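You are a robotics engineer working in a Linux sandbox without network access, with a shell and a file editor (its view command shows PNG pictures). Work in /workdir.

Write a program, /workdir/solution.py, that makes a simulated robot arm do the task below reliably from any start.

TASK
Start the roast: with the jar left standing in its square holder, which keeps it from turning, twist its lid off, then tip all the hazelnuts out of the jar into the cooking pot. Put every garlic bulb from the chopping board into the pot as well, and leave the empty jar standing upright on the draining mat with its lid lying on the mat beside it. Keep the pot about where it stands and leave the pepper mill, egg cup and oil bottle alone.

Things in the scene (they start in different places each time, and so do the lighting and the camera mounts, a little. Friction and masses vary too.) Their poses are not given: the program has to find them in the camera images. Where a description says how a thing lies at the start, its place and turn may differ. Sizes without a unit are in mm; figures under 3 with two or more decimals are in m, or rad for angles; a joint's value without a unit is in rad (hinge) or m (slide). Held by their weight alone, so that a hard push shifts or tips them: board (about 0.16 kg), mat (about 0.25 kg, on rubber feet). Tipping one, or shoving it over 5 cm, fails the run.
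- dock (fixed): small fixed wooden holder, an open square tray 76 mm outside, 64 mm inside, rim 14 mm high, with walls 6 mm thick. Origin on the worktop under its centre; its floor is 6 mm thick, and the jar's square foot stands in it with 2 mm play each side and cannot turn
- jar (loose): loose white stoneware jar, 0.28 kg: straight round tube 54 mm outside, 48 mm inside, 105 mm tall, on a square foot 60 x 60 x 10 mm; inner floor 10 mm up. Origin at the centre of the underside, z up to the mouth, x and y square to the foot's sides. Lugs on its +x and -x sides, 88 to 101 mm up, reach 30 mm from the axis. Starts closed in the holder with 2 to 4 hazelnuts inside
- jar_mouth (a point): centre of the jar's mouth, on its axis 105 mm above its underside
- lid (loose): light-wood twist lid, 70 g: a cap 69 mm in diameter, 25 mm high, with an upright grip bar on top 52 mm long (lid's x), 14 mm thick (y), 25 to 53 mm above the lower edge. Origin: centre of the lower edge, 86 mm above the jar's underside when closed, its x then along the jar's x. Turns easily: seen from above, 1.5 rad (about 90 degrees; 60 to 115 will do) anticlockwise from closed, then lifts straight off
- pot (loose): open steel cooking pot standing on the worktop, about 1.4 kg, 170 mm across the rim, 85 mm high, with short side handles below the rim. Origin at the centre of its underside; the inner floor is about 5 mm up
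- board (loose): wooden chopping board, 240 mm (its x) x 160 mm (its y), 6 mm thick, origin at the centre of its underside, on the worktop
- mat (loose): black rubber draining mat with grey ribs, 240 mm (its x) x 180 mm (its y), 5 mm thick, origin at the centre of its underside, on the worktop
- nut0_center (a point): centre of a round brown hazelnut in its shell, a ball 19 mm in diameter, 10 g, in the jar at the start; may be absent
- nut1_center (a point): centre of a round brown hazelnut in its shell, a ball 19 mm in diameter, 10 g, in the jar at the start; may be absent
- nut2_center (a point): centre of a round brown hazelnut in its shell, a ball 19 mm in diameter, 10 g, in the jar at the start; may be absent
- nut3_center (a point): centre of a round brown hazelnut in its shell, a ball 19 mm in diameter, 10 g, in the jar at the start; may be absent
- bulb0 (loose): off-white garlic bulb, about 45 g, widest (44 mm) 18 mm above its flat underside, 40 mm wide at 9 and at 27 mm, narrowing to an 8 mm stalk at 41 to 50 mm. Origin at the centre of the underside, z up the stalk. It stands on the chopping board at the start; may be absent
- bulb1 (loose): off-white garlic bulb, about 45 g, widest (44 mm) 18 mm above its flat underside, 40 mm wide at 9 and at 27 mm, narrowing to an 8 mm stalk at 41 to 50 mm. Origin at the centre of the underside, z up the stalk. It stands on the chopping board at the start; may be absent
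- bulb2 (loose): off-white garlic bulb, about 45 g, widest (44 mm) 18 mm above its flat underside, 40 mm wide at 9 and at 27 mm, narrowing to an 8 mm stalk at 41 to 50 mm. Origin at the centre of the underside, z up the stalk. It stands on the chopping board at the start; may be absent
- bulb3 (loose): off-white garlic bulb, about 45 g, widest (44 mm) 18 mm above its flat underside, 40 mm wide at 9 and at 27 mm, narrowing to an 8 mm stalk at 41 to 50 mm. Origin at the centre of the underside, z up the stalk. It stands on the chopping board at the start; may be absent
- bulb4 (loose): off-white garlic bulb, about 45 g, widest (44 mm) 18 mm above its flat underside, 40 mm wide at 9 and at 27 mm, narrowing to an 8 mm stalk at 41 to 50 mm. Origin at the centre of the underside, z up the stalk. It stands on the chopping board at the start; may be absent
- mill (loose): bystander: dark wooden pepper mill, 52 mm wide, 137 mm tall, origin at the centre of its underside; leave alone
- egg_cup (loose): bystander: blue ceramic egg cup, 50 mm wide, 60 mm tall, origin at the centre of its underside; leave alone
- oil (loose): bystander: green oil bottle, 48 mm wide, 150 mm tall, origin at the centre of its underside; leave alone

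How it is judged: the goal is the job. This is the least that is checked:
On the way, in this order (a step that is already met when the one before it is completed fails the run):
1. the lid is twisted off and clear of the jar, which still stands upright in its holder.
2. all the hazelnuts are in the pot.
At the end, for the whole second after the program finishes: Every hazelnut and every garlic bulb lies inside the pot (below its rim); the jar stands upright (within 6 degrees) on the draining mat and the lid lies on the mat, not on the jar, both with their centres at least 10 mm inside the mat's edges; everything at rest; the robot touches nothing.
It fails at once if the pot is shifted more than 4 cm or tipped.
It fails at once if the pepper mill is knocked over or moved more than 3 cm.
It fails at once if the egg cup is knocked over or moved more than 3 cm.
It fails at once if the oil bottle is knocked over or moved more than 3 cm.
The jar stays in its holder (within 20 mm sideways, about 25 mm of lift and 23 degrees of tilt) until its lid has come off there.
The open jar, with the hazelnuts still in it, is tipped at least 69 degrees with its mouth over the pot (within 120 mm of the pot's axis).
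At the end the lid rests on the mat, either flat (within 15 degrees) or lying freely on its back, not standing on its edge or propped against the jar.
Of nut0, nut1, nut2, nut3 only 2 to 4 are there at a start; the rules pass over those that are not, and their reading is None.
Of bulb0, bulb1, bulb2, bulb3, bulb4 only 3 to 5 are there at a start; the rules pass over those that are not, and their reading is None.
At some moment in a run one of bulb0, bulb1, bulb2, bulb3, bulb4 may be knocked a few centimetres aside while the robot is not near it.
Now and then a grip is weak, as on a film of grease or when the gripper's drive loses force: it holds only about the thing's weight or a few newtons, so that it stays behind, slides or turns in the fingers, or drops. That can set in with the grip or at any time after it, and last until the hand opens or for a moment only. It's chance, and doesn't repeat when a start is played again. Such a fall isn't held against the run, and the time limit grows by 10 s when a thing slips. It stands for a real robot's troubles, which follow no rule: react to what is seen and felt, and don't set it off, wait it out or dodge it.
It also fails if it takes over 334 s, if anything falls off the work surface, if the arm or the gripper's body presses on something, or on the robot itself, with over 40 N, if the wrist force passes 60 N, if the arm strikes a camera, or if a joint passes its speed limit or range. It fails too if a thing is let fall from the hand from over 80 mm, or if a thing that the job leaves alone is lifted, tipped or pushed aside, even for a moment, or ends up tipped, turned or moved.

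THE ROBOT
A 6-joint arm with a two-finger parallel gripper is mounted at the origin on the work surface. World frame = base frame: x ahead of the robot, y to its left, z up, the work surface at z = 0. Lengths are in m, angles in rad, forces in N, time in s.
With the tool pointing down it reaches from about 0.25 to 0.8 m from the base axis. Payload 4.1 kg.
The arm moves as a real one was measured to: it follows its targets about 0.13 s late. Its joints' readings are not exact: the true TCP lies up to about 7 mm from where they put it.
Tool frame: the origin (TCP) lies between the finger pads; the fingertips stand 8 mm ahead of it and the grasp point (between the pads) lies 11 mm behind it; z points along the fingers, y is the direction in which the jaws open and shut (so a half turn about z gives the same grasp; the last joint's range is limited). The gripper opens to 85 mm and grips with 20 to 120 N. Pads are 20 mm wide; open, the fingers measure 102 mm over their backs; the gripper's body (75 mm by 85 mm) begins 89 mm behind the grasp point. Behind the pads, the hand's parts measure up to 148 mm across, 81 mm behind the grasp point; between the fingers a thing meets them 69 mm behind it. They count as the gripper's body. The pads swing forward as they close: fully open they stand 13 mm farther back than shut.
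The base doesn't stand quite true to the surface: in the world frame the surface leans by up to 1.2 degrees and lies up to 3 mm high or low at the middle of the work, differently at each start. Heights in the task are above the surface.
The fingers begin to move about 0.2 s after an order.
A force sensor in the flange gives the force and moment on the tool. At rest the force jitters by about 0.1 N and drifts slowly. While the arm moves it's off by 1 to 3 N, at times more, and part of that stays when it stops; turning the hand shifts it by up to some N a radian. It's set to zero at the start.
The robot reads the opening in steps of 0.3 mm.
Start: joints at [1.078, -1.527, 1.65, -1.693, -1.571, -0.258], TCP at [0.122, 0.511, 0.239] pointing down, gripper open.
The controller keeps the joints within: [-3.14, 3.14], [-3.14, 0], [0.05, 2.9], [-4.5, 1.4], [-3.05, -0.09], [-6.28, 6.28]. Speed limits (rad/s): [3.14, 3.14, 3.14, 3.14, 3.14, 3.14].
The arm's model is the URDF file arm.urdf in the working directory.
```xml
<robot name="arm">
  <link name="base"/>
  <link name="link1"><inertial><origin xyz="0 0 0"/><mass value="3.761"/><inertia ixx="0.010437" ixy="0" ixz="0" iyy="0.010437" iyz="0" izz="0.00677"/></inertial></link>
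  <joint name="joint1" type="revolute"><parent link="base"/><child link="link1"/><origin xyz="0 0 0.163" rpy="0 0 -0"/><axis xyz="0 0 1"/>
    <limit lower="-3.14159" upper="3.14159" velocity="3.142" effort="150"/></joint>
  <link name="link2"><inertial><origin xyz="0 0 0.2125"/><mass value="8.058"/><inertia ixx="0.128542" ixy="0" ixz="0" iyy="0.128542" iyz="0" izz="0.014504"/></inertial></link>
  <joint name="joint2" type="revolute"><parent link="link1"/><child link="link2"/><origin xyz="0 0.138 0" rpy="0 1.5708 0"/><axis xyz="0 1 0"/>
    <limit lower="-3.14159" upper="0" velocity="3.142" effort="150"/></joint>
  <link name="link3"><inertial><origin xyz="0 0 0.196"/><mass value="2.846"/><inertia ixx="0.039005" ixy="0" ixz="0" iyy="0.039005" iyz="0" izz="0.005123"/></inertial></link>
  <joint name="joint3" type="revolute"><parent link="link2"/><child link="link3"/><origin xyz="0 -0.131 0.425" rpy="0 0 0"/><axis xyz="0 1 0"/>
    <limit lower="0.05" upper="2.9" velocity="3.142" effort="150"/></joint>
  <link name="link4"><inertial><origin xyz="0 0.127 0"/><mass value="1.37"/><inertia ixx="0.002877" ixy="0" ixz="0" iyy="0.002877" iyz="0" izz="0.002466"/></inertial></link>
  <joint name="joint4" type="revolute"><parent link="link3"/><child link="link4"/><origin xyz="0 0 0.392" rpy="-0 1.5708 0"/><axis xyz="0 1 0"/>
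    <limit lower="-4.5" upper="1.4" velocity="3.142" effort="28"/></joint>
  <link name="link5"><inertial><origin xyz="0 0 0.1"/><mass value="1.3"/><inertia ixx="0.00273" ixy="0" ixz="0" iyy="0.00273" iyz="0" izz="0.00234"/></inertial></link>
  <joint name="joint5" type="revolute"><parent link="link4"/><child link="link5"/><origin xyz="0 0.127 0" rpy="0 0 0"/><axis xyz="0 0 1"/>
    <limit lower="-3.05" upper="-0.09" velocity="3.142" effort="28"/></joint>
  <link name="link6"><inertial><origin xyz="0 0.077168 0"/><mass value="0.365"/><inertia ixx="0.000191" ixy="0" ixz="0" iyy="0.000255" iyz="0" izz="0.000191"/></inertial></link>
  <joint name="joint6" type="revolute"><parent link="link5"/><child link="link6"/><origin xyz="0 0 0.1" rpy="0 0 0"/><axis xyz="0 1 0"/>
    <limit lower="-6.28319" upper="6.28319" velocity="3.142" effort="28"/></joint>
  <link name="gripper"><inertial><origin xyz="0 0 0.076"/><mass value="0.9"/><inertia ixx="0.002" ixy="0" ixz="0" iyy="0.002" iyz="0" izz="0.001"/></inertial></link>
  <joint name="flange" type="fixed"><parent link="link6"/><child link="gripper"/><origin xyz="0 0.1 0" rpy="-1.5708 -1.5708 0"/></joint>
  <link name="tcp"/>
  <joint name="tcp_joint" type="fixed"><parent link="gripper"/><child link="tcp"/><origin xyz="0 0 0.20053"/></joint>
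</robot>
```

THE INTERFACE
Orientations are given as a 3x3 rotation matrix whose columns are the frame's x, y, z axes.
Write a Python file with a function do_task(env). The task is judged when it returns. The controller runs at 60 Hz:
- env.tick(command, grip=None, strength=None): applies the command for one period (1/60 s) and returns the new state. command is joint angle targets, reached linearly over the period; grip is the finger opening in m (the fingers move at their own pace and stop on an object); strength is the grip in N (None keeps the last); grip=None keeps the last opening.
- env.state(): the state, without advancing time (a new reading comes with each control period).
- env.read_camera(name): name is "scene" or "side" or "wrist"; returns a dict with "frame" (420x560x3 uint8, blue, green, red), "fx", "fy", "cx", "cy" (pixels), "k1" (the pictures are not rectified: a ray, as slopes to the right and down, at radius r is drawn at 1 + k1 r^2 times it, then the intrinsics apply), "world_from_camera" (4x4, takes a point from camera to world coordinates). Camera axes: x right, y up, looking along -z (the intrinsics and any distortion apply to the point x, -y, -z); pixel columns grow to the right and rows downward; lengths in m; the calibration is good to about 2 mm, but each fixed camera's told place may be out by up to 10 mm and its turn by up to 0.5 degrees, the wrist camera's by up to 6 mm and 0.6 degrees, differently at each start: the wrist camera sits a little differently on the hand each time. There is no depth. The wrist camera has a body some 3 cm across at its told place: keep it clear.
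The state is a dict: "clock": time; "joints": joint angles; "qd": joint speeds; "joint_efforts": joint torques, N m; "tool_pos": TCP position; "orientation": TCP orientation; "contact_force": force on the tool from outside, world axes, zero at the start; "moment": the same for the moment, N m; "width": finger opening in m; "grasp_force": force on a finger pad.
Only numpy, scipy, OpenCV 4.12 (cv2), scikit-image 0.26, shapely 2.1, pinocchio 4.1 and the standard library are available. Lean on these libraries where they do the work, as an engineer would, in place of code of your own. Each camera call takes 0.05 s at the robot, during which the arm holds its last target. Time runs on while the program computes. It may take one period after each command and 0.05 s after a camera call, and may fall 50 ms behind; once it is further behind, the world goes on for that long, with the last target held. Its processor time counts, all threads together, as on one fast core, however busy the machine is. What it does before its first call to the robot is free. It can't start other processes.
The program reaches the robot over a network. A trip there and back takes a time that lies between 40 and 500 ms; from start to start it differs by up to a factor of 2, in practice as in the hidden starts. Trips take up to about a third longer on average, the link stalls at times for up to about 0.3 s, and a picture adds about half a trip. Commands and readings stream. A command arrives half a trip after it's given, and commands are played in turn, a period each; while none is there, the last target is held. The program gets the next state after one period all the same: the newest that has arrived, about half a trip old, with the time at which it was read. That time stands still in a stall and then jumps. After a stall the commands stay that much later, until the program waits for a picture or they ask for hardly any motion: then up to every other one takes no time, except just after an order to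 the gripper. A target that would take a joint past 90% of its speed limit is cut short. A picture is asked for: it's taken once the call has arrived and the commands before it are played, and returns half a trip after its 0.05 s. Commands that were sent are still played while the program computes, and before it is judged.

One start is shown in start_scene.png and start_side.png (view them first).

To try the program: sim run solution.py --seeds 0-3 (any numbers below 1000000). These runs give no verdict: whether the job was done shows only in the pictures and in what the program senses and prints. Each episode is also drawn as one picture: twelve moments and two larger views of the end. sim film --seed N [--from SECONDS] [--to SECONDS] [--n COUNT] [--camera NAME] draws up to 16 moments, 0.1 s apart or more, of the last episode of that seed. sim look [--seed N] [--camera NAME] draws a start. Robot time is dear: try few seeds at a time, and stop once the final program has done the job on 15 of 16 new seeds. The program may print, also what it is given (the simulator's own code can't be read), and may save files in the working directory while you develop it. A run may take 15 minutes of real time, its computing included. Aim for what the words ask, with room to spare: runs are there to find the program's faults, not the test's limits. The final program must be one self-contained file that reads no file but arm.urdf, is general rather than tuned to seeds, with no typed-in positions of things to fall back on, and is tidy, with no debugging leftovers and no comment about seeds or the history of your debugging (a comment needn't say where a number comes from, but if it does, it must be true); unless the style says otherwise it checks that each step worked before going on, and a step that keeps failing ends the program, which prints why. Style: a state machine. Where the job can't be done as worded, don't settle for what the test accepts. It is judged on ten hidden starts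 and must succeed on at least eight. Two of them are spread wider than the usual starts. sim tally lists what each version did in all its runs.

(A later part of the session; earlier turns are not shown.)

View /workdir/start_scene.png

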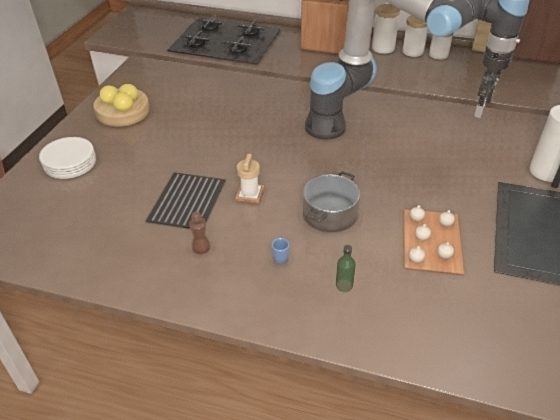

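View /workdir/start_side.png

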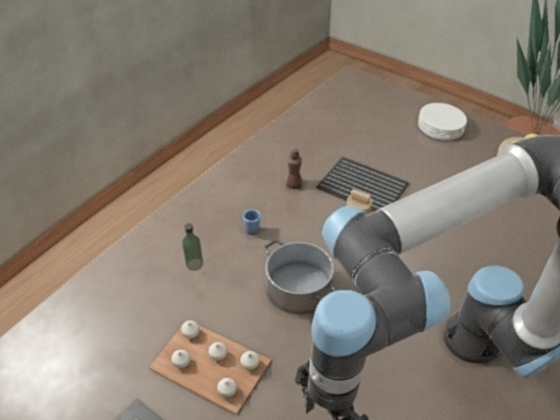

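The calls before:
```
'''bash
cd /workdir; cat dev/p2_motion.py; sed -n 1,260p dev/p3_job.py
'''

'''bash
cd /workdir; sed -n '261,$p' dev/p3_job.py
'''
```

```text
# ---------------------------------------------------------------------------------------- motion

CREEP_OVERSHOOT = 0.0016     # how far a guarded move may run on before the arm reacts

Plan = namedtuple("Plan", "times hands joints")

# Something to keep clear of: an upright tube about (x, y); `inner` is 0 for a solid one.
Obstacle = namedtuple("Obstacle", "x y inner outer top")


def shifted(hand, offset):
    return np.concatenate([hand[:3] + offset, hand[3:]])


def backed_off(hand, length):
    return shifted(hand, -length * tool_pose(hand)[:3, 2])


def at_radius(hand, radius):
    return np.concatenate([radius * heading(bearing(hand))[:2], hand[2:]])


def with_yaw_near(hand, yaw):
    return np.array([*hand[:3], yaw + wrap(hand[3] - yaw), hand[4]])


def windings(start, goal):
    """`goal` with the yaws, whole turns apart, that leave the last joint room to work; nearest first."""
    turn = wrap(goal[3] - bearing(goal))
    turns = [t for t in (turn - 2 * np.pi, turn, turn + 2 * np.pi) if -4.4 < t < 3.8]
    return [np.array([*goal[:3], bearing(goal) + t, goal[4]])
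            for t in sorted(turns, key=lambda t: abs(t - start[3] + bearing(start)))]


def hand_at(point, depth, yaw, tilt=0.0):
    """The hand pose that has `point` on the tool's axis at tool z = `depth`."""
    return backed_off(np.array([*point, yaw, tilt]), depth)


class Kinematics:
    """Paths for the arm and the room they leave."""

    # Spheres (joint, centre, radius) that cover the arm. The first three are the wrist's.
    LINKS = np.array([(6, 0, 0.06, 0, 0.045), (5, 0, 0, 0.1, 0.05), (5, 0, -0.02, 0.1, 0.05),
                      (5, 0, 0, 0.04, 0.045), (4, 0, 0.127, -0.01, 0.05), (4, 0, 0.06, 0, 0.045)]
                     + [(3, 0, 0, z, 0.045) for z in np.linspace(0.1, 0.392, 6)] + [(3, 0, 0, 0, 0.06)]
                     + [(2, 0, 0, z, 0.06) for z in np.linspace(0, 0.425, 7)]
                     + [(1, 0, 0, z, 0.075) for z in (0.0, -0.06, -0.12)])

    def __init__(self):
        self.model = pin.buildModelFromUrdf("arm.urdf")
        self.data = self.model.createData()
        self.tcp = self.model.getFrameId("tcp")
        self.low = self.model.lowerPositionLimit + 0.15
        self.high = self.model.upperPositionLimit - 0.15
        self.link_of = self.LINKS[:, 0].astype(int)

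    def hand(self, joints):
        """The hand pose for joint angles. Its yaw counts the last joint's full turns."""
        pin.framesForwardKinematics(self.model, self.data, joints)
        tool = self.data.oMf[self.tcp].homogeneous
        wound = joints[0] - joints[5]
        yaw = wound + wrap(bearing(tool[:3, 1]) + np.pi / 2 - wound)
        return np.array([*tool[:3, 3], yaw, np.arctan2(tool[2, 0], -tool[2, 2])])

    def solve(self, hand, joints):
        """Joint angles near `joints` for a hand pose; None if it is out of reach."""
        goal = pin.SE3(tool_pose(hand))
        for _ in range(25):
            pin.framesForwardKinematics(self.model, self.data, joints)
            error = pin.log(self.data.oMf[self.tcp].actInv(goal)).vector
            if np.abs(error).max() < 2e-5:
                within = (joints > self.low).all() and (joints < self.high).all()
                return joints if within and joints[2] > 0.4 else None
            jacobian = pin.computeFrameJacobian(self.model, self.data, joints, self.tcp)
            step = np.linalg.solve(jacobian.T @ jacobian + 1e-6 * np.eye(6), jacobian.T @ error)
            joints = joints + step * min(1.0, 0.4 / np.abs(step).max())
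        return None

    def postures(self, hands):
        """Joint angles, elbow up, for a series of hand poses; None if one is out of reach."""
        azimuth = bearing(hands[0]) - 0.3
        path = [np.array([azimuth, -1.5, 1.8, -1.87, -np.pi / 2, wrap(azimuth - hands[0][3])])]
        for hand in hands:
            path.append(self.solve(hand, path[-1]))
            if path[-1] is None:
                return None
        return path[1:]

    def plan(self, hand, joints, goals, pace=1.0):
        """A smooth path through hand poses, swinging round the base; None if out of reach."""
        def polar(h):
            return np.array([np.hypot(h[0], h[1]), bearing(h), h[2], h[3] - bearing(h), h[4]])

        knots = [polar(h) for h in (hand, *goals)]
        legs = np.diff(knots, axis=0)
        lengths = np.maximum(np.linalg.norm(legs[:, :3] * (1, 0.55, 1), axis=1),
                             0.3 * np.linalg.norm(legs[:, 3:], axis=1))
        spans = np.maximum(np.sqrt(lengths / 0.3), lengths / 0.33) / pace + 0.02
        overlaps = 0.3 * np.minimum(spans[:-1], spans[1:])
        starts = np.concatenate([[0.0], np.cumsum(spans[:-1] - overlaps)])
        total = starts[-1] + spans[-1]
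        times = np.linspace(0, total, 6 + int(total * pace * 20))
        s = np.clip((times[:, None] - starts) / spans, 0, 1)
        r, azimuth, z, turn, tilt = (knots[0] + (s ** 3 * (10 - 15 * s + 6 * s * s)) @ legs).T
        hands = np.column_stack([r * np.cos(azimuth), r * np.sin(azimuth), z, turn + azimuth, tilt])
        path = [joints]
        for h in hands[1:]:
            path.append(self.solve(h, path[-1]))
            if path[-1] is None:
                return None
        path = np.array(path)
        fastest = np.abs(np.diff(path, axis=0)).max() / times[1]
        return Plan(times * max(1.0, fastest / 2.0), hands, path)

    @staticmethod
    def gripper_spheres(width, lens):
        """Spheres (x, y, z, radius) in the tool frame that cover the gripper and its camera."""
        tip, half = tip_reach(width), width / 2
        spheres = [(*lens, 0.025)] + [(0, 0, z, 0.045) for z in (-0.13, -0.165, -0.2)]
        for side in (-1, 1):
            spheres += [(x, side * (half + 0.004), tip - back, 0.005)
                        for x in (-0.006, 0.006) for back in (0.005, 0.02, 0.035, 0.05)]
            spheres += [(0, side * (half + 0.009), tip - 0.055, 0.011),
                        (0, side * (half + 0.010), tip - 0.078, 0.018),
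                        (0, side * (0.03 + 0.3 * width), -0.095, 0.02), (0, side * 0.042, -0.125, 0.025)]
        return np.array(spheres)

    def sweep(self, path, carried):
        """World centres (step, sphere, xyz) and radii of the tool's spheres, then of the arm's."""
        centres = []
        for joints in path:
            pin.framesForwardKinematics(self.model, self.data, joints)
            frames = np.array([frame.homogeneous for frame in self.data.oMi])[self.link_of]
            links = np.einsum("nij,nj->ni", frames[:, :3, :3], self.LINKS[:, 1:4]) + frames[:, :3, 3]
            centres.append(np.vstack([transform(self.data.oMf[self.tcp].homogeneous, carried[:, :3]), links]))
        return np.array(centres), np.concatenate([carried[:, 3], self.LINKS[:, 4]])

    def self_clearance(self, centres, radii):
        """Least gap between the tool and the arm, and between the wrist and the upper arm or base."""
        link = np.concatenate([np.full(len(radii) - len(self.link_of), 7), self.link_of])
        apart = link[:, None] - self.link_of >= 3
        touch = radii[:, None] + self.LINKS[:, 4]
        return min((cdist(step, step[link < 7]) - touch)[apart].min() for step in centres)


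def obstacle_clearance(centres, radii, obstacles):
    """Per step, the least gap between a set of spheres and the obstacles."""
    x, y, inner, outer, top = np.array(obstacles).T
    radial = np.hypot(centres[..., :1] - x, centres[..., 1:2] - y)
    beside = np.maximum(radial - outer, np.where(inner > 0, inner - radial, -1))
    above = centres[..., 2:] - top
    gap = np.where((beside > 0) & (above > 0), np.hypot(beside, above), np.maximum(beside, above))
    return (gap - radii[:, None]).min((1, 2))


class Robot:
    """Streams plans to the arm, works the gripper and takes pictures, allowing for the link's delay."""

    def __init__(self, env, kinematics):
        self.env, self.kinematics = env, kinematics
        self.state = env.state()
        self.joints = np.array(self.state["joints"])
        self.stop_joints = self.joints       # where the arm was when its last plan ended or was cut short
        self.hand = kinematics.hand(self.joints)
        self.opening, self.strength = OPEN, 40.0
        self.picture_times = []
        self.worktop = None
        tool = np.eye(4)
        tool[:3, :3], tool[:3, 3] = self.state["orientation"], self.state["tool_pos"]
        self.told_mount = self.mount = np.linalg.inv(tool) @ View(self.shot("wrist")).pose

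    @property
    def width(self):
        return self.state["width"]

    @property
    def grip_is_weak(self):
        return self.state["grasp_force"] < 0.4 * self.strength

    @property
    def tool(self):
        return tool_pose(self.hand)

    @property
    def reaction_time(self):
        """From an event at the robot to the arm's answer: a trip and the arm's own lag."""
        return np.median(self.picture_times) + 0.1

    def tick(self, joints=None, **gripper):
        if joints is not None:
            self.joints = joints
        self.state = self.env.tick(self.joints, **gripper)
        return self.state

    def wait(self, seconds):
        for _ in range(int(seconds * RATE)):
            self.tick()

    def settle(self):
        """Wait until the readings show the arm at rest on its target."""
        for _ in range(3 * RATE):
            state = self.tick()
            if np.abs(state["joints"] - self.joints).max() < 1.5e-3 and np.abs(state["qd"]).max() < 0.015:
                return

    def wrench(self):
        """Force and moment on the tool, averaged over a few readings."""
        states = [self.tick() for _ in range(6)]
        return np.mean([np.concatenate([s["contact_force"], s["moment"]]) for s in states], axis=0)

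    def follow(self, plan, stop=None):
        """Play a plan, braking early once `stop(state)` holds. Returns whether it ran to its end."""
        spline = CubicSpline(plan.times, plan.joints, bc_type="clamped")
        t, rate, stopped = 0.0, 1.0, False
        while t < plan.times[-1] and rate > 0:
            t = min(t + rate / RATE, plan.times[-1])
            state = self.tick(spline(t))
            if not stopped:
                stopped, self.stop_joints = bool(stop and stop(state)), state["joints"]
            rate -= 0.1 * stopped
        self.hand = self.kinematics.hand(self.joints)
        self.settle()
        return not (stopped or (stop and stop(self.state)))

    def creep(self, offset, force):
        """Move slowly by `offset` until something pushes back with `force`. Returns whether it did."""
        start = self.joints
        goal = self.kinematics.solve(shifted(self.hand, offset), start)
        if goal is None:
            raise StepFailed("the way down is out of reach")
        length = np.linalg.norm(offset)
        steps = int(length / CREEP_OVERSHOOT * self.reaction_time * RATE) + 1
        rest = self.wrench()[:3]
        touched, step, stale = False, 0, 0
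        while step < steps + self.reaction_time * RATE:
            step += stale < 4       # stand still while the link stalls
            clock = self.state["clock"]
            state = self.tick(start + (goal - start) * min(1.0, step / steps))
            stale = stale + 1 if state["clock"] == clock else 0
            if (rest - state["contact_force"]) @ offset / length > force:
                touched = True
                for joints in np.linspace(self.joints, state["joints"], 6):
                    self.tick(joints)
                break
        self.hand = self.kinematics.hand(self.joints)
        self.settle()
        return touched

    def grip(self, opening, strength=None):
        """Order an opening and wait until the fingers have come to rest. Returns their width."""
        before = last = self.width
        self.opening, self.strength = opening, strength or self.strength
        since = self.tick(grip=opening, strength=self.strength)["clock"]
        for _ in range(4 * RATE):
            state = self.tick()
            if abs(self.width - last) > 5e-4:
                last, since = self.width, state["clock"]
            moved = abs(self.width - before) > 0.002
            if abs(self.width - opening) < 0.001 or (moved and state["clock"] - since > 0.25):
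                break
        return self.width

    def preshape(self, opening):
        """Order an opening without waiting for it."""
        self.opening = opening
        self.tick(grip=opening)

    def shot(self, camera):
        before = self.tick()["clock"]
        shot = self.env.read_camera(camera)
        self.picture_times.append(max(0.1, self.tick()["clock"] - before))
        return shot

    def calibrated(self, shot):
        """A wrist picture as a view with the true mount and the gripper masked."""
        view = View(shot)
        tool = view.pose @ np.linalg.inv(self.told_mount)
        view.pose = tool @ self.mount
        view.hide_hand(tool, self.width, holding=self.opening == 0)
        view.worktop = self.worktop
        return view

    def look(self):
        return self.calibrated(self.shot("wrist"))

    def look_at_hand(self):
        """A wrist view whose world is the tool frame."""
        view = self.look()
        view.pose = self.mount
        return view


# ------------------------------------------------------------------------------------------- job

ROOM = 0.02                  # gap kept to other things on the way, where the ends of a move allow it
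EASY_RADIUS = 0.53           # from the base, where the hand can take any heading
CARRY_PACE = 0.65            # share of the usual speed, so that a thing that slips is not thrown
MAX_TILT = np.radians(72)

SURVEY_BEARINGS = np.radians([56, 28, 0, -28, -56])

TWIST = 1.53
JAR_GRIP_HEIGHT = 0.062      # below the lugs and above the jar's centre of mass
JAR_GRIP_DEPTH = -0.019      # tool z at which the jar's axis crosses the pads
JAR_SLANT = np.radians(50)   # between the fingers and the jar's axis: leaves the mouth free to pour
POUR_PITCH = np.radians(115)

BYSTANDERS = {"pepper mill": (is_brown, 0.026, 0.137), "egg cup": (is_blue, 0.025, 0.06),
              "oil bottle": (is_green, 0.024, 0.15)}

# Per kind of piece: its shape, its colour and the height of its centre.
PIECES = {"bulb": (BULB, is_white, BULB_WAIST), "hazelnut": (NUT, is_nut, NUT_RADIUS)}

# What the hand holds: its pose in the tool frame, and the finger opening when it was gripped.
Load = namedtuple("Load", "name shape pose width")

# A garlic bulb or a hazelnut that has yet to go into the pot.
Piece = namedtuple("Piece", "name shape centre")

# A way to do a step: a cost and the hand poses it passes through.
Option = namedtuple("Option", "cost hands")


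def yaws(count):
    return np.arange(count) * 2 * np.pi / count


def slant(load):
    """The pitch of a load's axis, towards the hand's heading, when the fingers point straight down."""
    return np.arctan2(load.pose[0, 2], -load.pose[2, 2])


class World:
    """What is known about the things on the worktop."""

    def __init__(self):
        self.mat = self.board = self.pot = self.dock = self.jar = self.lid = None
        self.bystanders = []
        self.pieces = []
        self.in_pot = []         # centres of the bulbs in the pot
        self.plane = np.zeros(3)

    def level(self):
        """Fit the worktop's plane to the things that stand on it."""
        feet = np.array([pose[:3, 3] for pose in (self.mat, self.board, self.pot, self.dock)])
        rows = np.column_stack([feet[:, :2] - feet[:, :2].mean(0), np.ones(4)])
        slope_x, slope_y, height = np.linalg.solve(rows.T @ rows + np.diag([0.02, 0.02, 0]), rows.T @ feet[:, 2])
        self.plane = np.array([slope_x, slope_y, height - feet[:, :2].mean(0) @ (slope_x, slope_y)])

    def ground(self, points):
        return points[..., :2] @ self.plane[:2] + self.plane[2]

    @staticmethod
    def inset(slab, half, point):
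        """How far inside the edges of the mat or the board a point lies."""
        return np.min(half - np.abs((point[:2] - slab[:2, 3]) @ slab[:2, :2]))

    def surface(self, point):
        """Height of what a thing at this place rests on."""
        for slab, half, top in ((self.mat, MAT_HALF, MAT_TOP), (self.board, BOARD_HALF, BOARD_TOP)):
            if self.inset(slab, half, point) > 0:
                return slab[2, 3] + top + (point[:2] - slab[:2, 3]) @ self.plane[:2]
        if distance(point, self.pot[:, 3]) < POT_RADIUS:
            return self.pot[2, 3] + POT_FLOOR
        return self.ground(point)

    def rests_on_mat(self, pose):
        return (self.inset(self.mat, MAT_HALF, pose[:3, 3]) > 0.025
                and pose[2, 3] < self.surface(pose[:3, 3]) + (0.012 if lean(pose) < 0.3 else 0.07))

    def jar_done(self):
        return lean(self.jar) < 0.15 and self.rests_on_mat(self.jar)

    def lid_done(self):
        return not 0.2 < lean(self.lid) < 2.1 and self.rests_on_mat(self.lid)

    def lid_seated(self):
        offset = self.lid[:3, 3] - transform(self.dock, (DOCK_FLOOR + LID_SEAT) * UP)
        return lean(self.lid) < 0.1 and np.linalg.norm(offset) < 0.008

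    def forget(self, piece):
        self.pieces = [other for other in self.pieces if other is not piece]

    def obstacles(self, but=None):
        """Everything that stands up from the worktop, `but` for the jar, the lid or a piece."""
        x, y, z = self.pot[:3, 3]
        found = [Obstacle(x, y, POT_RADIUS - 0.006, POT_RADIUS + 0.002, z + POT_HEIGHT),
                 Obstacle(*self.dock[:2, 3], 0, 0.05, self.dock[2, 3] + 0.014), *self.bystanders]
        found += [Obstacle(*p[:2], 0, 0.02, p[2])
                  for p in transform(self.pot, grid((-0.105, 0.105), (-0.014, 0.014), [0.078]))]
        for name, pose, discs in (("jar", self.jar, [(0.005, 0.04, 0.005), (0.05, 0.03, 0), (0.105, 0.03, 0)]),
                                  ("lid", self.lid, [(CAP_HEIGHT, LID_RADIUS, 0), (LID_HEIGHT, 0.026, 0)])):
            if but != name:
                for height, radius, extra in discs:
                    x, y, z = transform(pose, height * UP)
                    found.append(Obstacle(x, y, 0, radius, z + extra + radius * np.sin(lean(pose))))
        balls = [(piece.centre, piece.shape.radius) for piece in self.pieces if piece is not but]
        for (x, y, z), radius in balls + [(centre, BULB_RADIUS) for centre in self.in_pot]:
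            found += [Obstacle(x, y, 0, radius, z + 0.8 * radius), Obstacle(x, y, 0, 0.008, z + 1.5 * radius)]
        return found


class State(Enum):
    SURVEY = auto()
    FIND_LID = auto()
    GRIP_LID = auto()
    TWIST_LID = auto()
    LIFT_LID = auto()
    PLACE_LID = auto()
    FIND_JAR = auto()
    GRIP_JAR = auto()
    POUR = auto()
    PLACE_JAR = auto()
    CHECK_POT = auto()
    PICK_PIECE = auto()
    PUT_IN_POT = auto()
    INSPECT = auto()
    DONE = auto()


class Job:
    """The state machine. Each state is the method of its name: it acts, checks the outcome and
    returns the next state, or raises StepFailed."""

    MAX_FAILURES = 5
    MAX_VISITS = 30

    # Where a failed state leads: (with an empty hand, with something still held).
    FALLBACK = {
        State.SURVEY: (State.SURVEY,) * 2,
        **dict.fromkeys([State.FIND_LID, State.GRIP_LID, State.TWIST_LID, State.LIFT_LID, State.PLACE_LID],
                        (State.FIND_LID, State.PLACE_LID)),
        **dict.fromkeys([State.FIND_JAR, State.GRIP_JAR, State.POUR, State.PLACE_JAR],
                        (State.FIND_JAR, State.PLACE_JAR)),
        **dict.fromkeys([State.CHECK_POT, State.PICK_PIECE, State.PUT_IN_POT],
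                        (State.CHECK_POT, State.PUT_IN_POT)),
        State.INSPECT: (State.INSPECT,) * 2,
    }

    def __init__(self, env):
        self.kinematics = Kinematics()
        self.robot = Robot(env, self.kinematics)
        self.world = World()
        self.load = None
        self.closed_yaw = None       # of the lid's bar; None until the lid is first touched
        self.twist_left = TWIST
        self.nuts_at_start = None
        self.nuts_in_jar = 0
        self.nuts_in_pot = 0
        self.bulbs_at_start = 0
        self.thorough = False        # whether sweeps also cover the strip near the robot's base
        self.rechecked = set()       # things that the inspection doubted and a closer look has settled
        self.look_alikes = []        # places where a supposed piece turned out to be none

    def run(self):
        state, visits, failures = State.SURVEY, Counter(), Counter()
        while state is not State.DONE:
            visits[state] += 1
            if visits[state] > self.MAX_VISITS:
                return self.report(f"giving up: {state.name} comes round again and again")
            try:
                following = getattr(self, state.name.lower())()
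                failures[state], state = 0, following
            except StepFailed as why:
                failures[state] += 1
                self.report(f"{state.name} failed: {why}")
                if failures[state] >= self.MAX_FAILURES:
                    return self.report(f"giving up: {state.name} keeps failing")
                if self.load is None:
                    self.withdraw()
                state = self.FALLBACK[state][self.load is not None]
        self.robot.wait(0.5)
        return self.report("done")

    def report(self, text):
        print(f"[{self.robot.state['clock']:5.1f} s] {text}")

    # ---- moving

    def gaps(self, path, width, but=None):
        """Along a path of joint angles: the gaps to things and to the worktop at each step, and
        the least gap within the robot itself."""
        carried = self.kinematics.gripper_spheres(width, self.robot.mount[:3, 3])
        centres, radii = self.kinematics.sweep(path, carried)
        within = self.kinematics.self_clearance(centres[::3], radii)
        centres, radii = centres[:, :-3], radii[:-3]        # the base stands on the worktop
        if self.load:
            skin = np.array([transform(tool_pose(self.kinematics.hand(joints)) @ self.load.pose,
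                                       self.load.shape.skin) for joints in path])
            centres, radii = np.hstack([centres, skin]), np.concatenate([radii, np.zeros(skin.shape[1])])
            but = self.load.name
        floor = centres[..., 2] - self.world.ground(centres) - radii - np.where(radii > 0.012, 0.015, 0)
        return obstacle_clearance(centres, radii, self.world.obstacles(but)), floor.min(1), within

    def route(self, goal, pace):
        """The lowest clear way to a hand pose: up, across and down. None if there is none."""
        start = self.robot.hand
        rises = (0, 0.02, 0.04, 0.07, 0.1, 0.14, 0.2, 0.28)
        for detour, goal, rise in itertools.product((False, True), windings(start, goal), rises):
            z = max(start[2], goal[2]) + rise
            up, over = (shifted(end, (z - end[2]) * UP) for end in (start, goal))
            across = [at_radius(up, EASY_RADIUS), at_radius(over, EASY_RADIUS)] * detour
            plan = self.kinematics.plan(start, self.robot.joints, [up, *across, over, goal], pace)
            if plan is None:
                continue
            things, floor, within = self.gaps(plan.joints, self.robot.width)
            # A gap may be small at either end, but it has to grow on the way from there.
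            gone, left = (np.linalg.norm(plan.hands[:, :2] - end[:2], axis=1) for end in (start, goal))
            needs = [np.minimum(ROOM, np.minimum(gap[0] + 0.1 * gone, gap[-1] + 0.1 * left)) - 0.003
                     for gap in (things, floor)]
            if within > 0.01 and (things > needs[0]).all() and (floor > needs[1]).all():
                return plan
        return None

    def lost_load(self, state):
        return self.load is not None and state["width"] < 0.003

    def execute(self, plan, force=35.0):
        """Play a plan, watching for a dropped load and for anything in the way."""
        rest = self.robot.state["contact_force"].copy()
        finished = self.robot.follow(
            plan, lambda state: self.lost_load(state) or np.linalg.norm(state["contact_force"] - rest) > force)
        self.require_load()
        if not finished:
            raise StepFailed("the hand met something in its way")

    def require_load(self):
        """If the load is gone, note where to look for it and fail the step."""
        if self.lost_load(self.robot.state):
            load, self.load = self.load, None
            if load.name in ("jar", "lid"):
                point = (tool_pose(self.kinematics.hand(self.robot.stop_joints)) @ load.pose)[:3, 3]
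                point[2] = self.world.surface(point)
                if load.name == "lid" and distance(point, self.world.jar[:, 3]) < 0.06:
                    point = transform(self.world.jar, LID_SEAT * UP)
                setattr(self.world, load.name, make_pose(point))
            raise StepFailed(f"the {load.name} slipped out of the hand")

    def move(self, *goals, pace=1.0, force=35.0):
        """Move through hand poses that are already known to be clear."""
        self.move_exactly([with_yaw_near(goal, self.robot.hand[3]) for goal in goals], pace, force)

    def move_exactly(self, goals, pace=1.0, force=35.0):
        """Like `move`, but the yaws' whole turns count."""
        plan = self.kinematics.plan(self.robot.hand, self.robot.joints, goals, pace)
        if plan is None:
            raise StepFailed("a move is out of reach")
        self.execute(plan, force)

    def begin(self, options, width, what, but=None):
        """Go to the start of the best option that is reachable and clear; returns its hand poses."""
        ranked, now = [], self.robot.hand
```

```text
        for cost, hands in options:
            path = self.kinematics.postures(hands)
            if path is None:
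                continue
            things, floor, within = self.gaps(path, width, but)
            gap = min(things.min(), within - 0.01)
            if gap > 0 and floor.min() > 0:
                turn = windings(now, hands[0])[0][3] - bearing(hands[0]) - now[3] + bearing(now)
                unseen = max(abs(bearing(backed_off(hand, 0.3))) for hand in hands) - SURVEY_BEARINGS.max()
                stretch = max(abs(joints[2] - 1.65) for joints in path) - 0.85      # of the elbow
                cost += 4 * (1 - min(gap / 0.035, 1)) ** 2 + 0.12 * abs(turn) + 4 * max(unseen, 0) + 3 * max(stretch, 0)
                ranked.append((cost, hands))
        for _, hands in sorted(ranked, key=lambda item: item[0])[:12]:
            plan = self.route(hands[0], CARRY_PACE if self.load else 1.0)
            if plan is not None:
                self.execute(plan)
                return hands
        raise NoWay(f"there is no clear way to {what}")

    def withdraw(self):
        """Open an empty hand and back it away."""
        self.robot.grip(max(self.robot.opening, 0.06))
        if self.robot.hand[2] < 0.2:
            plan = self.kinematics.plan(self.robot.hand, self.robot.joints, [backed_off(self.robot.hand, 0.07)], 0.7)
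            if plan is not None:
                self.robot.follow(plan)

    # ---- seeing

    def look_down(self, point, height, offset=0.0):
        """A view from `height` straight above a point, or from `offset` to its side."""
        eye = point + height * UP + offset * heading(bearing(point) + np.pi / 2)
        options = []
        for turn, tilt in itertools.product(yaws(8), (0.12, 0.3)):
            yaw = bearing(point) + turn
            lens = transform(tool_pose([0, 0, 0, yaw, tilt]), self.robot.mount[:3, 3])
            options.append(Option(tilt + 0.03 * abs(wrap(turn)), [np.array([*(eye - lens), yaw, tilt])]))
        self.robot.preshape(OPEN)
        self.begin(options, OPEN, "a viewpoint")
        return self.robot.look()

    def sweep(self):
        """Wrist pictures from high above the whole work area."""
        self.robot.preshape(OPEN)
        bearings = SURVEY_BEARINGS * np.copysign(1, bearing(self.robot.hand))
        hands = [np.array([*(0.41 * heading(b) + 0.43 * UP), b, 0.34]) for b in bearings]
        if self.thorough:
            hands += [np.array([*(0.35 * heading(b) + 0.4 * UP), b, 0.0]) for b in bearings[::-1]]
        shots = []
        for hand in hands:
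            now = self.robot.hand
            rise = [at_radius(shifted(now, (0.3 - now[2]) * UP), EASY_RADIUS)] * int(now[2] < 0.3)
            self.move_exactly(rise + [hand])
            shots.append(self.robot.shot("wrist"))
        return shots

    def measure(self, name, shape, guess):
        """Refine a large thing's pose from straight above it."""
        pose, support = fit_pose([self.look_down(guess[:3, 3], 0.42)], shape, guess, LEVEL, (16, 10, 6, 3, 2))
        if support < 0.5:
            raise StepFailed(f"the {name} is not where it seemed to be")
        return make_pose(pose[:3, 3], bearing(pose[:3, 0]))

    def see_upright_lid(self, views, guess):
        """The lid's pose if it lies flat near `guess`, else None."""
        point = guess[:3, 3]
        fits = find_round(views, Chart.around(point, 0.07), CAP, LID_RADIUS, is_lid, point[2], CAP_HEIGHT, 1)
        if not fits:
            return None
        pose, support = fit_pose(views, CAP, fits[0][0], LEVEL, (4, 3, 2))
        if support < 0.6 or lean(pose) > 0.06 or abs(pose[2, 3] - point[2]) > 0.014:
            return None
        return make_pose(pose[:3, 3], bar_yaw(views, pose))

    def see_upright_jar(self, view, guess):
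        """The jar's pose if it stands near `guess`, else None."""
        shifts = grid(*[np.arange(-0.04, 0.041, 0.002)] * 2, [0.0])
        turned = [guess @ make_pose(np.zeros(3), yaw) for yaw in np.arange(0.2, np.pi, 0.2)]
        for poses, shape in itertools.product(([guess], turned), (JAR, JAR_OUTSIDE)):
            fits = search_pose([view], shape, poses, shifts, [0.003, 0.003, 0.002, 0.003, 0.003, 0.05], 4)
            pose, support = max(fits, key=lambda fit: fit[1])
            if support > 0.6 and abs(pose[2, 3] - guess[2, 3]) < 0.012:
                return make_pose(pose[:3, 3], bearing(pose[:3, 0]))
        return None

    def search(self, name, shape, colour, near):
        """Find the jar or the lid in whatever pose it came to rest, first round a given place."""
        def places():
            yield near
            views, chart = [self.robot.calibrated(shot) for shot in self.sweep()], Chart.whole()
            for xy in chart.discs(chart.draw(views, colour, [0.03]), 0.034, 0.25, 5):
                if 0.2 < np.hypot(*xy) < REACH:
                    yield np.array([*xy, self.world.surface(xy)])
            yield self.world.pot[:3, 3]

        for place in places():
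            place = np.array([*place[:2], self.world.ground(place)])
            views = [self.look_down(place, 0.44, offset) for offset in (-0.07, 0.07)]
            bases = [place[2] + 0.003]
            if name == "lid" and distance(place, self.world.jar[:, 3]) < 0.1:
                bases.append(self.world.jar[2, 3] + 0.092)
            pose = find_fallen(views, shape, colour, place, bases)
            if pose is not None:
                self.report(f"found the {name}, leaning {np.degrees(lean(pose)):.0f} degrees")
                return pose
        self.thorough = True
        raise StepFailed(f"the {name} is nowhere to be seen")

    def find_pieces(self, views, chart, kind):
        """The bulbs, or the hazelnuts, that lie outside the pot."""
        world = self.world
        shape, colour, waist = PIECES[kind]
        for view in views:
            for solid, pose in ((POT_BODY, world.pot), (JAR, world.jar), (LID, world.lid)):
                view.hide(view.silhouette(solid, pose))
        taken = [(o.x, o.y) for o in world.bystanders] + [world.jar[:2, 3]]
        base = world.ground(chart.xy.mean((0, 1))) + BOARD_TOP / 2 + waist
        pieces = []
        for pose, support in find_round(views, chart, shape, shape.radius, colour, base, 0.0, 12):
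            centre = pose[:3, 3]
            # Slide the sighting along its ray to the height at which the piece rests there.
            ray = centre - best_view(views, centre).eye
            centre = centre + ray * (world.surface(centre) + waist - centre[2]) / ray[2]
            if support > 0.5 and cdist([centre[:2]], taken).min() > 0.035:
                pieces.append(Piece(kind, shape, centre))
        return pieces

    def refresh_pieces(self, view, place, kind):
        """Replace what was remembered round a place by what is seen there now, and return that."""
        seen = self.find_pieces([view], Chart.around(place, 0.16), kind)
        unseen = [old for old in self.world.pieces if distance(old.centre, place) > 0.13 or view.elbow_room(old.centre) < 45]
        self.world.pieces = seen + [old for old in unseen if all(distance(old.centre, new.centre) > 0.025 for new in seen)]
        return seen

    def load_has_moved(self):
        """Measure the pose of the jar or the lid in the hand; returns whether it has slipped there."""
        load, view = self.load, self.robot.look_at_hand()
        self.require_load()
        pose = find_in_hand(view, load.shape, load.pose)
        moves = transform(pose, load.shape.skin) - transform(load.pose, load.shape.skin)
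        self.load = load._replace(pose=pose)
        return np.linalg.norm(moves, axis=1).max() > 0.008

    # ---- handling

    def grasp(self, name, shape, pose, hand, strength, widths):
        """Move in, close the fingers and check that they hold something of the right size."""
        self.move(hand, pace=0.5, force=12.0)
        width = self.robot.grip(0.0, strength)
        if not widths[0] < width < widths[1]:
            raise StepFailed(f"the fingers closed to {width * 1000:.0f} mm, which is not the {name}")
        if self.robot.grip_is_weak:
            raise StepFailed(f"the fingers hardly press on the {name}")
        # The pads square the thing up: its axis comes to lie midway between them.
        pose = np.linalg.inv(self.robot.tool) @ pose
        middle = transform(pose, shape.skin.mean(0))
        squared = np.eye(4)
        squared[:3, :3] = Rotation.align_vectors(pose[:3, 2] * (1, 0, 1), pose[:3, 2])[0].as_matrix()
        self.load = Load(name, shape, make_pose(middle * (1, 0, 1)) @ squared @ moved_by(pose, -middle), width)

    def release(self, opening=OPEN):
        """Open the fingers and note where the load now is."""
        load, self.load = self.load, None
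        if load.name in ("jar", "lid"):
            setattr(self.world, load.name, self.robot.tool @ load.pose)
        held = self.robot.width
        if self.robot.grip(opening) < held + 0.004:
            raise StepFailed("the fingers did not open")

    def hand_for(self, spot, yaw, tilt):
        """The hand pose that has the load's middle over `spot` and its lowest point level with it."""
        skin = transform(tool_pose([0, 0, 0, yaw, tilt]) @ self.load.pose, self.load.shape.skin)
        return np.array([*(spot - [*skin[:, :2].mean(0), skin[:, 2].min()]), yaw, tilt])

    def set_down(self, spots, pitches):
        """Put the load on one of the (cost, x, y) `spots` of the mat, at one of the (cost, pitch) `pitches`."""
        for _ in range(4):
            options = []
            for (spot_cost, *xy), (pitch_cost, pitch) in itertools.product(spots, pitches):
                spot, tilt = transform(self.world.mat, [*xy, 0.0]), wrap(slant(self.load) - pitch)
                spot[2] = self.world.surface(spot) + 0.006
                for yaw in (self.robot.hand[3] + yaws(12)) if abs(tilt) < MAX_TILT else ():
                    hand = self.hand_for(spot, yaw, tilt)
                    # A thing on its side is next gripped from its top end, so that should not point away.
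                    outwards = np.sin(pitch) * np.cos(yaw - bearing(spot))
                    options.append(Option(spot_cost + pitch_cost + 3 * abs(outwards + 0.3),
                                          [shifted(hand, 0.03 * UP), hand, backed_off(hand, 0.075)]))
            hand = self.begin(options, OPEN, "a place on the mat")[1]
            if not self.load_has_moved():
                break
            self.report(f"the {self.load.name} has shifted in the fingers")
        self.move(hand, pace=0.6, force=10.0)
        touched = self.robot.creep(-0.016 * UP, 5.0)
        self.require_load()
        if not touched:
            self.report(f"the {self.load.name} was not felt to touch the mat")
        self.release()
        self.move(backed_off(self.robot.hand, 0.06), pace=0.7)

    def hover_over(self, piece):
        """Stand off a piece where the fingers have most room. Returns the grasp and its opening."""
        size, height = 2 * piece.shape.radius, PIECES[piece.name][2]
        options = []
        for yaw, tilt in itertools.product(self.robot.hand[3] + yaws(24), (0.0, 0.3, 0.6)):
            hand = hand_at(piece.centre, tip_reach(size) - 0.6 * height + 0.01 * tilt, yaw, tilt)
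            options.append(Option(4 * tilt, [backed_off(hand, back) for back in (0.085, 0.05, 0.025, 0.0)]))
        for opening in (size + 0.028, size + 0.012):     # the wider also clears the stalk of a bulb on its side
            with contextlib.suppress(NoWay):
                return self.begin(options, opening, f"a {piece.name}", but=piece)[-1], opening
        self.world.forget(piece)                         # the others first; the inspection finds it again
        raise NoWay(f"there is no room for the fingers round a {piece.name}")

    def pouring_hands(self, yaw):
        """Hand poses that tip the jar towards `yaw` above the pot, high enough for it to swing upright."""
        hands = []
        for pitch, height in ((0.0, 0.08), (0.8, 0.08), (1.4, 0.072), (POUR_PITCH, 0.058)):
            tilt = slant(self.load) - pitch
            grip = self.world.pot[:3, 3] - 0.04 * heading(yaw) + (POT_HEIGHT + height) * UP
            hands.append(hand_at(grip, JAR_GRIP_DEPTH, yaw, tilt))
        return hands

    # ---- states

    def survey(self):
        robot, world = self.robot, self.world
        scene = View(robot.shot("scene"))
        scene.worktop = worktop_colour([scene])
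        shots = self.sweep()
        self.thorough = True         # for the next try, should this one fail
        robot.mount, support = calibrate_mount([View(shot) for shot in shots], robot.told_mount)
        if support < 0.5:
            raise StepFailed("the finger pads are not to be made out")
        robot.worktop = worktop_colour([robot.calibrated(shot) for shot in shots])
        views = [robot.calibrated(shot) for shot in shots]

        world.mat = find_slab(views, "mat", MAT, MAT_HALF, is_mat)
        world.board = find_slab(views, "board", BOARD, BOARD_HALF, is_board)
        pots = find_round(views, Chart.whole(), POT, POT_RADIUS, is_steel, 0.0, POT_HEIGHT)
        lids = find_round(views, Chart.whole(), CAP, LID_RADIUS, is_lid, DOCK_FLOOR + LID_SEAT, CAP_HEIGHT)
        if not pots or not lids:
            raise StepFailed("the pot or the jar is not to be seen")
        world.pot = best_yaw([best_view(views, pots[0][0][:3, 3])], POT_HANDLES, pots[0][0])
        self.seat_lid(lids[0][0])
        world.bystanders = []
        for name, (colour, radius, height) in BYSTANDERS.items():
            xy = find_column(views + [scene], colour, height)
            if xy is None:
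                self.report(f"the {name} is not to be seen within reach")
            else:
                world.bystanders.append(Obstacle(*xy, 0, radius + 0.008, world.ground(xy) + height + 0.005))
        world.pieces = self.find_pieces(views, Chart.around(world.board[:3, 3], 0.2, 0.003), "bulb")
        self.bulbs_at_start = len(world.pieces)

        slabs = {"mat": MAT, "board": BOARD, "pot": POT}
        for name in sorted(slabs, key=lambda name: bearing(getattr(world, name)[:3, 3])):
            setattr(world, name, self.measure(name, slabs[name], getattr(world, name)))
        world.level()
        self.thorough = False
        return State.FIND_LID

    def seat_lid(self, lid):
        """Place the jar and its holder under the closed lid."""
        self.world.lid = lid
        self.world.jar = moved_by(lid, -LID_SEAT * UP)
        self.world.dock = moved_by(lid, -(LID_SEAT + DOCK_FLOOR) * UP)
        self.world.level()

    def find_lid(self):
        world = self.world
        views = [self.look_down(world.lid[:3, 3], 0.3, 0.07)]
        lid = self.see_upright_lid(views, world.lid)
        if self.closed_yaw is None:
            if lid is None:
                raise StepFailed("the lid is not where it seemed to be")
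            self.seat_lid(best_yaw(views, LID_ON_DOCK, lid))
        else:
            world.lid = lid if lid is not None else self.search("lid", LID, is_lid, world.lid[:3, 3])
        if not world.lid_done():
            return State.GRIP_LID
        self.refresh_pieces(views[0], world.mat[:3, 3], "bulb")     # one may have rolled onto the mat
        return State.FIND_JAR

    def grip_lid(self):
        world, lid = self.world, self.world.lid
        if lean(lid) > 0.25:
            return self.grip_fallen_lid()
        closed_yaw = bearing(lid[:3, 0]) if self.closed_yaw is None else self.closed_yaw
        turned = wrap(bearing(lid[:3, 0]) - closed_yaw - 0.9, np.pi) + 0.9
        twist = self.twist_left = TWIST - turned if world.lid_seated() else 0.0

        def bar_hand(lid, yaw):
            return hand_at(transform(lid, (CAP_HEIGHT + 0.007) * UP), tip_reach(BAR_WIDTH), yaw)

        options = []
        for yaw in bearing(lid[:3, 0]) + yaws(2):
            hand = bar_hand(lid, yaw)
            winding = abs(wrap(yaw - bearing(hand)) + twist / 2)
            options.append(Option(0.1 * winding, [shifted(hand, 0.055 * UP), hand, hand + [0, 0, 0, twist, 0]]))
        hover = self.begin(options, 0.04, "the lid", but="lid")[0]
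        closer = self.see_upright_lid([self.robot.look()], lid)
        if closer is None or abs(wrap(bearing(closer[:3, 0]) - hover[3], np.pi)) > 0.25:
            raise StepFailed("the lid's bar does not lie between the fingers")
        self.closed_yaw = closed_yaw
        lid = world.lid = make_pose(closer[:3, 3], bearing(lid[:3, 0]))
        self.robot.preshape(0.04)
        self.grasp("lid", LID, lid, bar_hand(lid, hover[3]), 40, (0.008, 0.018))
        return State.TWIST_LID if twist > 0.15 else State.LIFT_LID

    def grip_fallen_lid(self):
        """Take a lid that does not lie flat by its cap, if possible so that it can be put down flat."""
        lid = self.world.lid
        centre, options = transform(lid, CAP_HEIGHT / 2 * UP), []
        depth = tip_reach(2 * LID_RADIUS) - 0.008
        headings = yaws(12) if lean(lid) > 2.9 else yaws(2)
        for turn, tilt in itertools.product(headings, np.arange(-0.8, 0.81, 0.2)):
            hand = hand_at(centre, depth, bearing(lid[:3, 2]) + turn, tilt)
            flat = abs(lean(lid) * np.cos(turn) + tilt) < 0.9
            options.append(Option(abs(tilt) + (0 if flat else 1.5), [backed_off(hand, 0.07), hand]))
        _, hand = self.begin(options, OPEN, "the fallen lid", but="lid")
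        self.grasp("lid", LID, lid, hand, 40, (0.058, 0.074))
        return State.LIFT_LID

    def twist_lid(self):
        robot = self.robot
        try:
            self.move(robot.hand + [0, 0, 0, self.twist_left, 0], pace=0.5, force=25.0)
            if robot.width > self.load.width + 0.004 or robot.grip_is_weak:
                raise StepFailed("the grip on the bar gave way")
        except StepFailed:
            if self.load:
                self.release(0.06)
            raise
        return State.LIFT_LID

    def lift_lid(self):
        self.move(shifted(self.robot.hand, 0.04 * UP), pace=0.4, force=25.0)
        return State.PLACE_LID

    def place_lid(self):
        spots = [(0.0, x, 0.0) for x in (-0.06, 0.06)] + [(0.5, x, y) for x in (-0.07, 0.07) for y in (-0.04, 0.04)]
        self.set_down(spots, [(0.0, 0.0), (2.0, 2.35), (2.0, -2.35)])
        return State.FIND_LID

    def find_jar(self):
        world = self.world
        guess = make_pose(world.jar[:3, 3], bearing(world.jar[:3, 0]))
        view = self.look_down(guess[:3, 3], 0.36)
        jar = self.see_upright_jar(view, guess)
        if jar is None:
            jar = self.search("jar", JAR, is_glaze, guess[:3, 3])
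        world.jar = jar
        if lean(jar) < 0.15:
            if distance(view.eye, jar[:, 3]) > 0.012:
                view = self.look_down(jar[:3, 3], 0.36)
            self.nuts_in_jar = count_nuts(view, transform(jar, JAR_FLOOR * UP), JAR_BORE)
            self.report(f"{self.nuts_in_jar} hazelnuts in the jar")
            if self.nuts_at_start is None:
                self.nuts_at_start = self.nuts_in_jar = max(self.nuts_in_jar, 2)
        return State.CHECK_POT if world.jar_done() and not self.nuts_in_jar else State.GRIP_JAR

    def grip_jar(self):
        jar, robot = self.world.jar, self.robot
        upright = lean(jar) < 0.15

        def jar_hand(jar, yaw, tilt):
            return hand_at(transform(jar, JAR_GRIP_HEIGHT * UP), JAR_GRIP_DEPTH, yaw, tilt)

        options = []
        if upright:
            # Best with a lug above each pad, where it can catch a jar that slides.
            ways = [(0.4 * abs(np.cos(turn)) + cost, bearing(jar[:3, 0]) + turn, tilt) for turn in yaws(16)
                    for cost, tilt in ((0.0, JAR_SLANT), (4.0, 0.5), (4.5, 0.15))]
        else:
            ways = []
            for sign, tilt in itertools.product((1, -1), np.arange(-1.0, 1.01, 0.1)):
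                angle = wrap(sign * lean(jar) + tilt)        # the slant that this grip would have
                if abs(angle) < 2.4:
                    regrip = abs(angle) > MAX_TILT - 0.1     # the jar could only be laid down, not stood up
                    ways.append((abs(angle - JAR_SLANT) + 8 * regrip, bearing(sign * jar[:3, 2]), tilt))
        for cost, yaw, tilt in ways:
            hand = jar_hand(jar, yaw, tilt)
            options.append(Option(cost, [backed_off(hand, 0.07), hand, shifted(hand, 0.06 * UP)]))
        hand = self.begin(options, OPEN, "the jar", but="jar")[1]
        (closer, support), = search_pose([robot.look()], JAR, [jar], grid(*[np.arange(-0.008, 0.009, 0.002)] * 2, [0.0]),
                                         [0.003] * 3 + [0.01 if upright else 0.04] * 2 + [0.05])
        if support > 0.5:
            jar = self.world.jar = closer
        self.grasp("jar", JAR, jar, jar_hand(jar, *hand[3:]), 80, (0.046, 0.063))

        self.move(shifted(robot.hand, 0.02 * UP), pace=0.5, force=50.0)      # the grip's preload eases off
        if (self.load_has_moved() or robot.grip_is_weak) and upright:
            robot.creep(-0.02 * UP, 5.0)
            self.release()
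            raise StepFailed("the grip on the jar gave way")
        can_pour = upright and slant(self.load) - POUR_PITCH > -MAX_TILT
        return State.POUR if self.nuts_in_jar and can_pour else State.PLACE_JAR

    def pour(self):
        options = [Option(0.0, self.pouring_hands(yaw)) for yaw in self.robot.hand[3] + yaws(24)]
        hands = self.begin(options, self.load.width, "pour")
        for goals, pace in (([], 0), (hands[1:2], 0.7), (hands[2:3], 0.7), (hands[3:], 0.3)):
            if goals:
                self.move(*goals, pace=pace)
            if self.load_has_moved() or self.robot.grip_is_weak:
                self.move(shifted(self.robot.hand, 0.04 * UP), pace=0.7)
                raise StepFailed("the grip on the jar gave way")
        self.move(hands[2], hands[1], hands[0], pace=0.9)
        return State.PLACE_JAR

    def place_jar(self):
        spots = [(5 * abs(x) + 10 * abs(y), x, y) for x, y in grid((-0.075, -0.04, 0.04, 0.075), (-0.045, 0.0, 0.045))
                 if distance(transform(self.world.mat, [x, y, 0]), self.world.lid[:, 3]) > 0.085]
        self.set_down(spots, [(0.0, 0.0), (10.0, np.pi / 2), (10.0, -np.pi / 2)])
        return State.FIND_JAR

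    def check_pot(self):
        world = self.world
        view = self.look_down(world.pot[:3, 3], 0.36)
        pot, support = fit_pose([view], POT, world.pot, [0.008, 0.008, 0.002, 0.005, 0.005, 0.001])
        if support > 0.5:
            world.pot = make_pose(pot[:3, 3], bearing(world.pot[:3, 0]))
        floor = transform(world.pot, POT_FLOOR * UP)
        world.in_pot = bulbs_in_pot(view, floor)
        self.nuts_in_pot = max(self.nuts_in_pot, count_nuts(view, floor, POT_RADIUS - 0.008))
        self.report(f"{self.nuts_in_pot} hazelnuts and {len(world.in_pot)} bulbs in the pot")
        return State.PICK_PIECE

    def pick_piece(self):
        world, robot = self.world, self.robot
        if not world.pieces:
            return State.INSPECT
        piece = max(world.pieces, key=lambda one: obstacle_clearance(
            one.centre[None, None], np.zeros(1), world.obstacles(but=one))[0])
        robot.preshape(OPEN)
        self.hover_over(piece)

        world.forget(piece)
        seen = self.refresh_pieces(robot.look(), piece.centre, piece.name)
        target = next((new for new in seen if distance(new.centre, piece.centre) < 0.012), None)
        if target is None:
            self.report(f"the {piece.name} is not where it was last seen")
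            self.look_alikes.append(piece.centre)
            return State.PICK_PIECE

        hand, opening = self.hover_over(target)
        robot.preshape(opening)
        size = 2 * target.shape.radius
        self.grasp(target.name, target.shape, make_pose(target.centre), hand, 40, (0.65 * size, 1.2 * size))
        world.forget(target)
        self.move(backed_off(robot.hand, 0.05), pace=0.8)
        return State.PUT_IN_POT

    def put_in_pot(self):
        world = self.world
        opening = self.robot.width + 0.016
        floor = transform(world.pot, POT_FLOOR * UP)
        spots = np.array([floor + r * heading(a) for r, n in ((0.046, 20), (0.025, 10), (0.0, 1)) for a in yaws(n)])
        free = cdist(spots[:, :2], np.reshape(world.in_pot, (-1, 3))[:, :2]).min(1, initial=0.055)
        options = []
        for k in np.argsort(-free, kind="stable")[:5]:
            for turn, height in itertools.product(yaws(4), (0.022, 0.04, 0.058)):
                hand = self.hand_for(spots[k] + height * UP, bearing(spots[k] - floor) + turn, 0.0)
                options.append(Option(60 * height - 200 * free[k], [shifted(hand, (0.11 - height) * UP), hand]))
        above, hand = self.begin(options, opening, "the pot")
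        try:
            self.move(hand, pace=0.6, force=8.0)
        except StepFailed:
            # A piece that has come down on the others is as good as in.
            if self.load is None or self.robot.hand[2] > floor[2] + 0.075:
                raise
        self.release(opening)
        self.move(above)
        return State.CHECK_POT

    def inspect(self):
        world = self.world
        views = [self.robot.calibrated(shot) for shot in self.sweep()]
        for name, shape, state in (("lid", CAP, State.FIND_LID), ("jar", JAR, State.FIND_JAR)):
            pose = getattr(world, name)
            seen, support = fit_pose([best_view(views, pose[:3, 3])], shape, pose, LEVEL, (10, 6, 3, 2))
            if name not in self.rechecked and (support < 0.4 or distance(seen[:, 3], pose[:, 3]) > 0.02):
                self.rechecked.add(name)
                self.report(f"the {name} may have moved")
                return state
        for kind in ["bulb"] + ["hazelnut"] * (self.nuts_in_pot < self.nuts_at_start):
            world.pieces = [piece for piece in self.find_pieces(views, Chart.whole(), kind)
                            if sum(distance(piece.centre, place) < 0.015 for place in self.look_alikes) < 2]
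            if world.pieces:
                return State.PICK_PIECE
        if self.nuts_in_pot < self.nuts_at_start or len(world.in_pot) < self.bulbs_at_start:
            if not self.thorough:
                self.thorough = True
                return State.INSPECT
            self.report("fewer things were counted in the pot than at the start, but none is seen outside it")
        return State.DONE


def do_task(env):
    Job(env).run()
```

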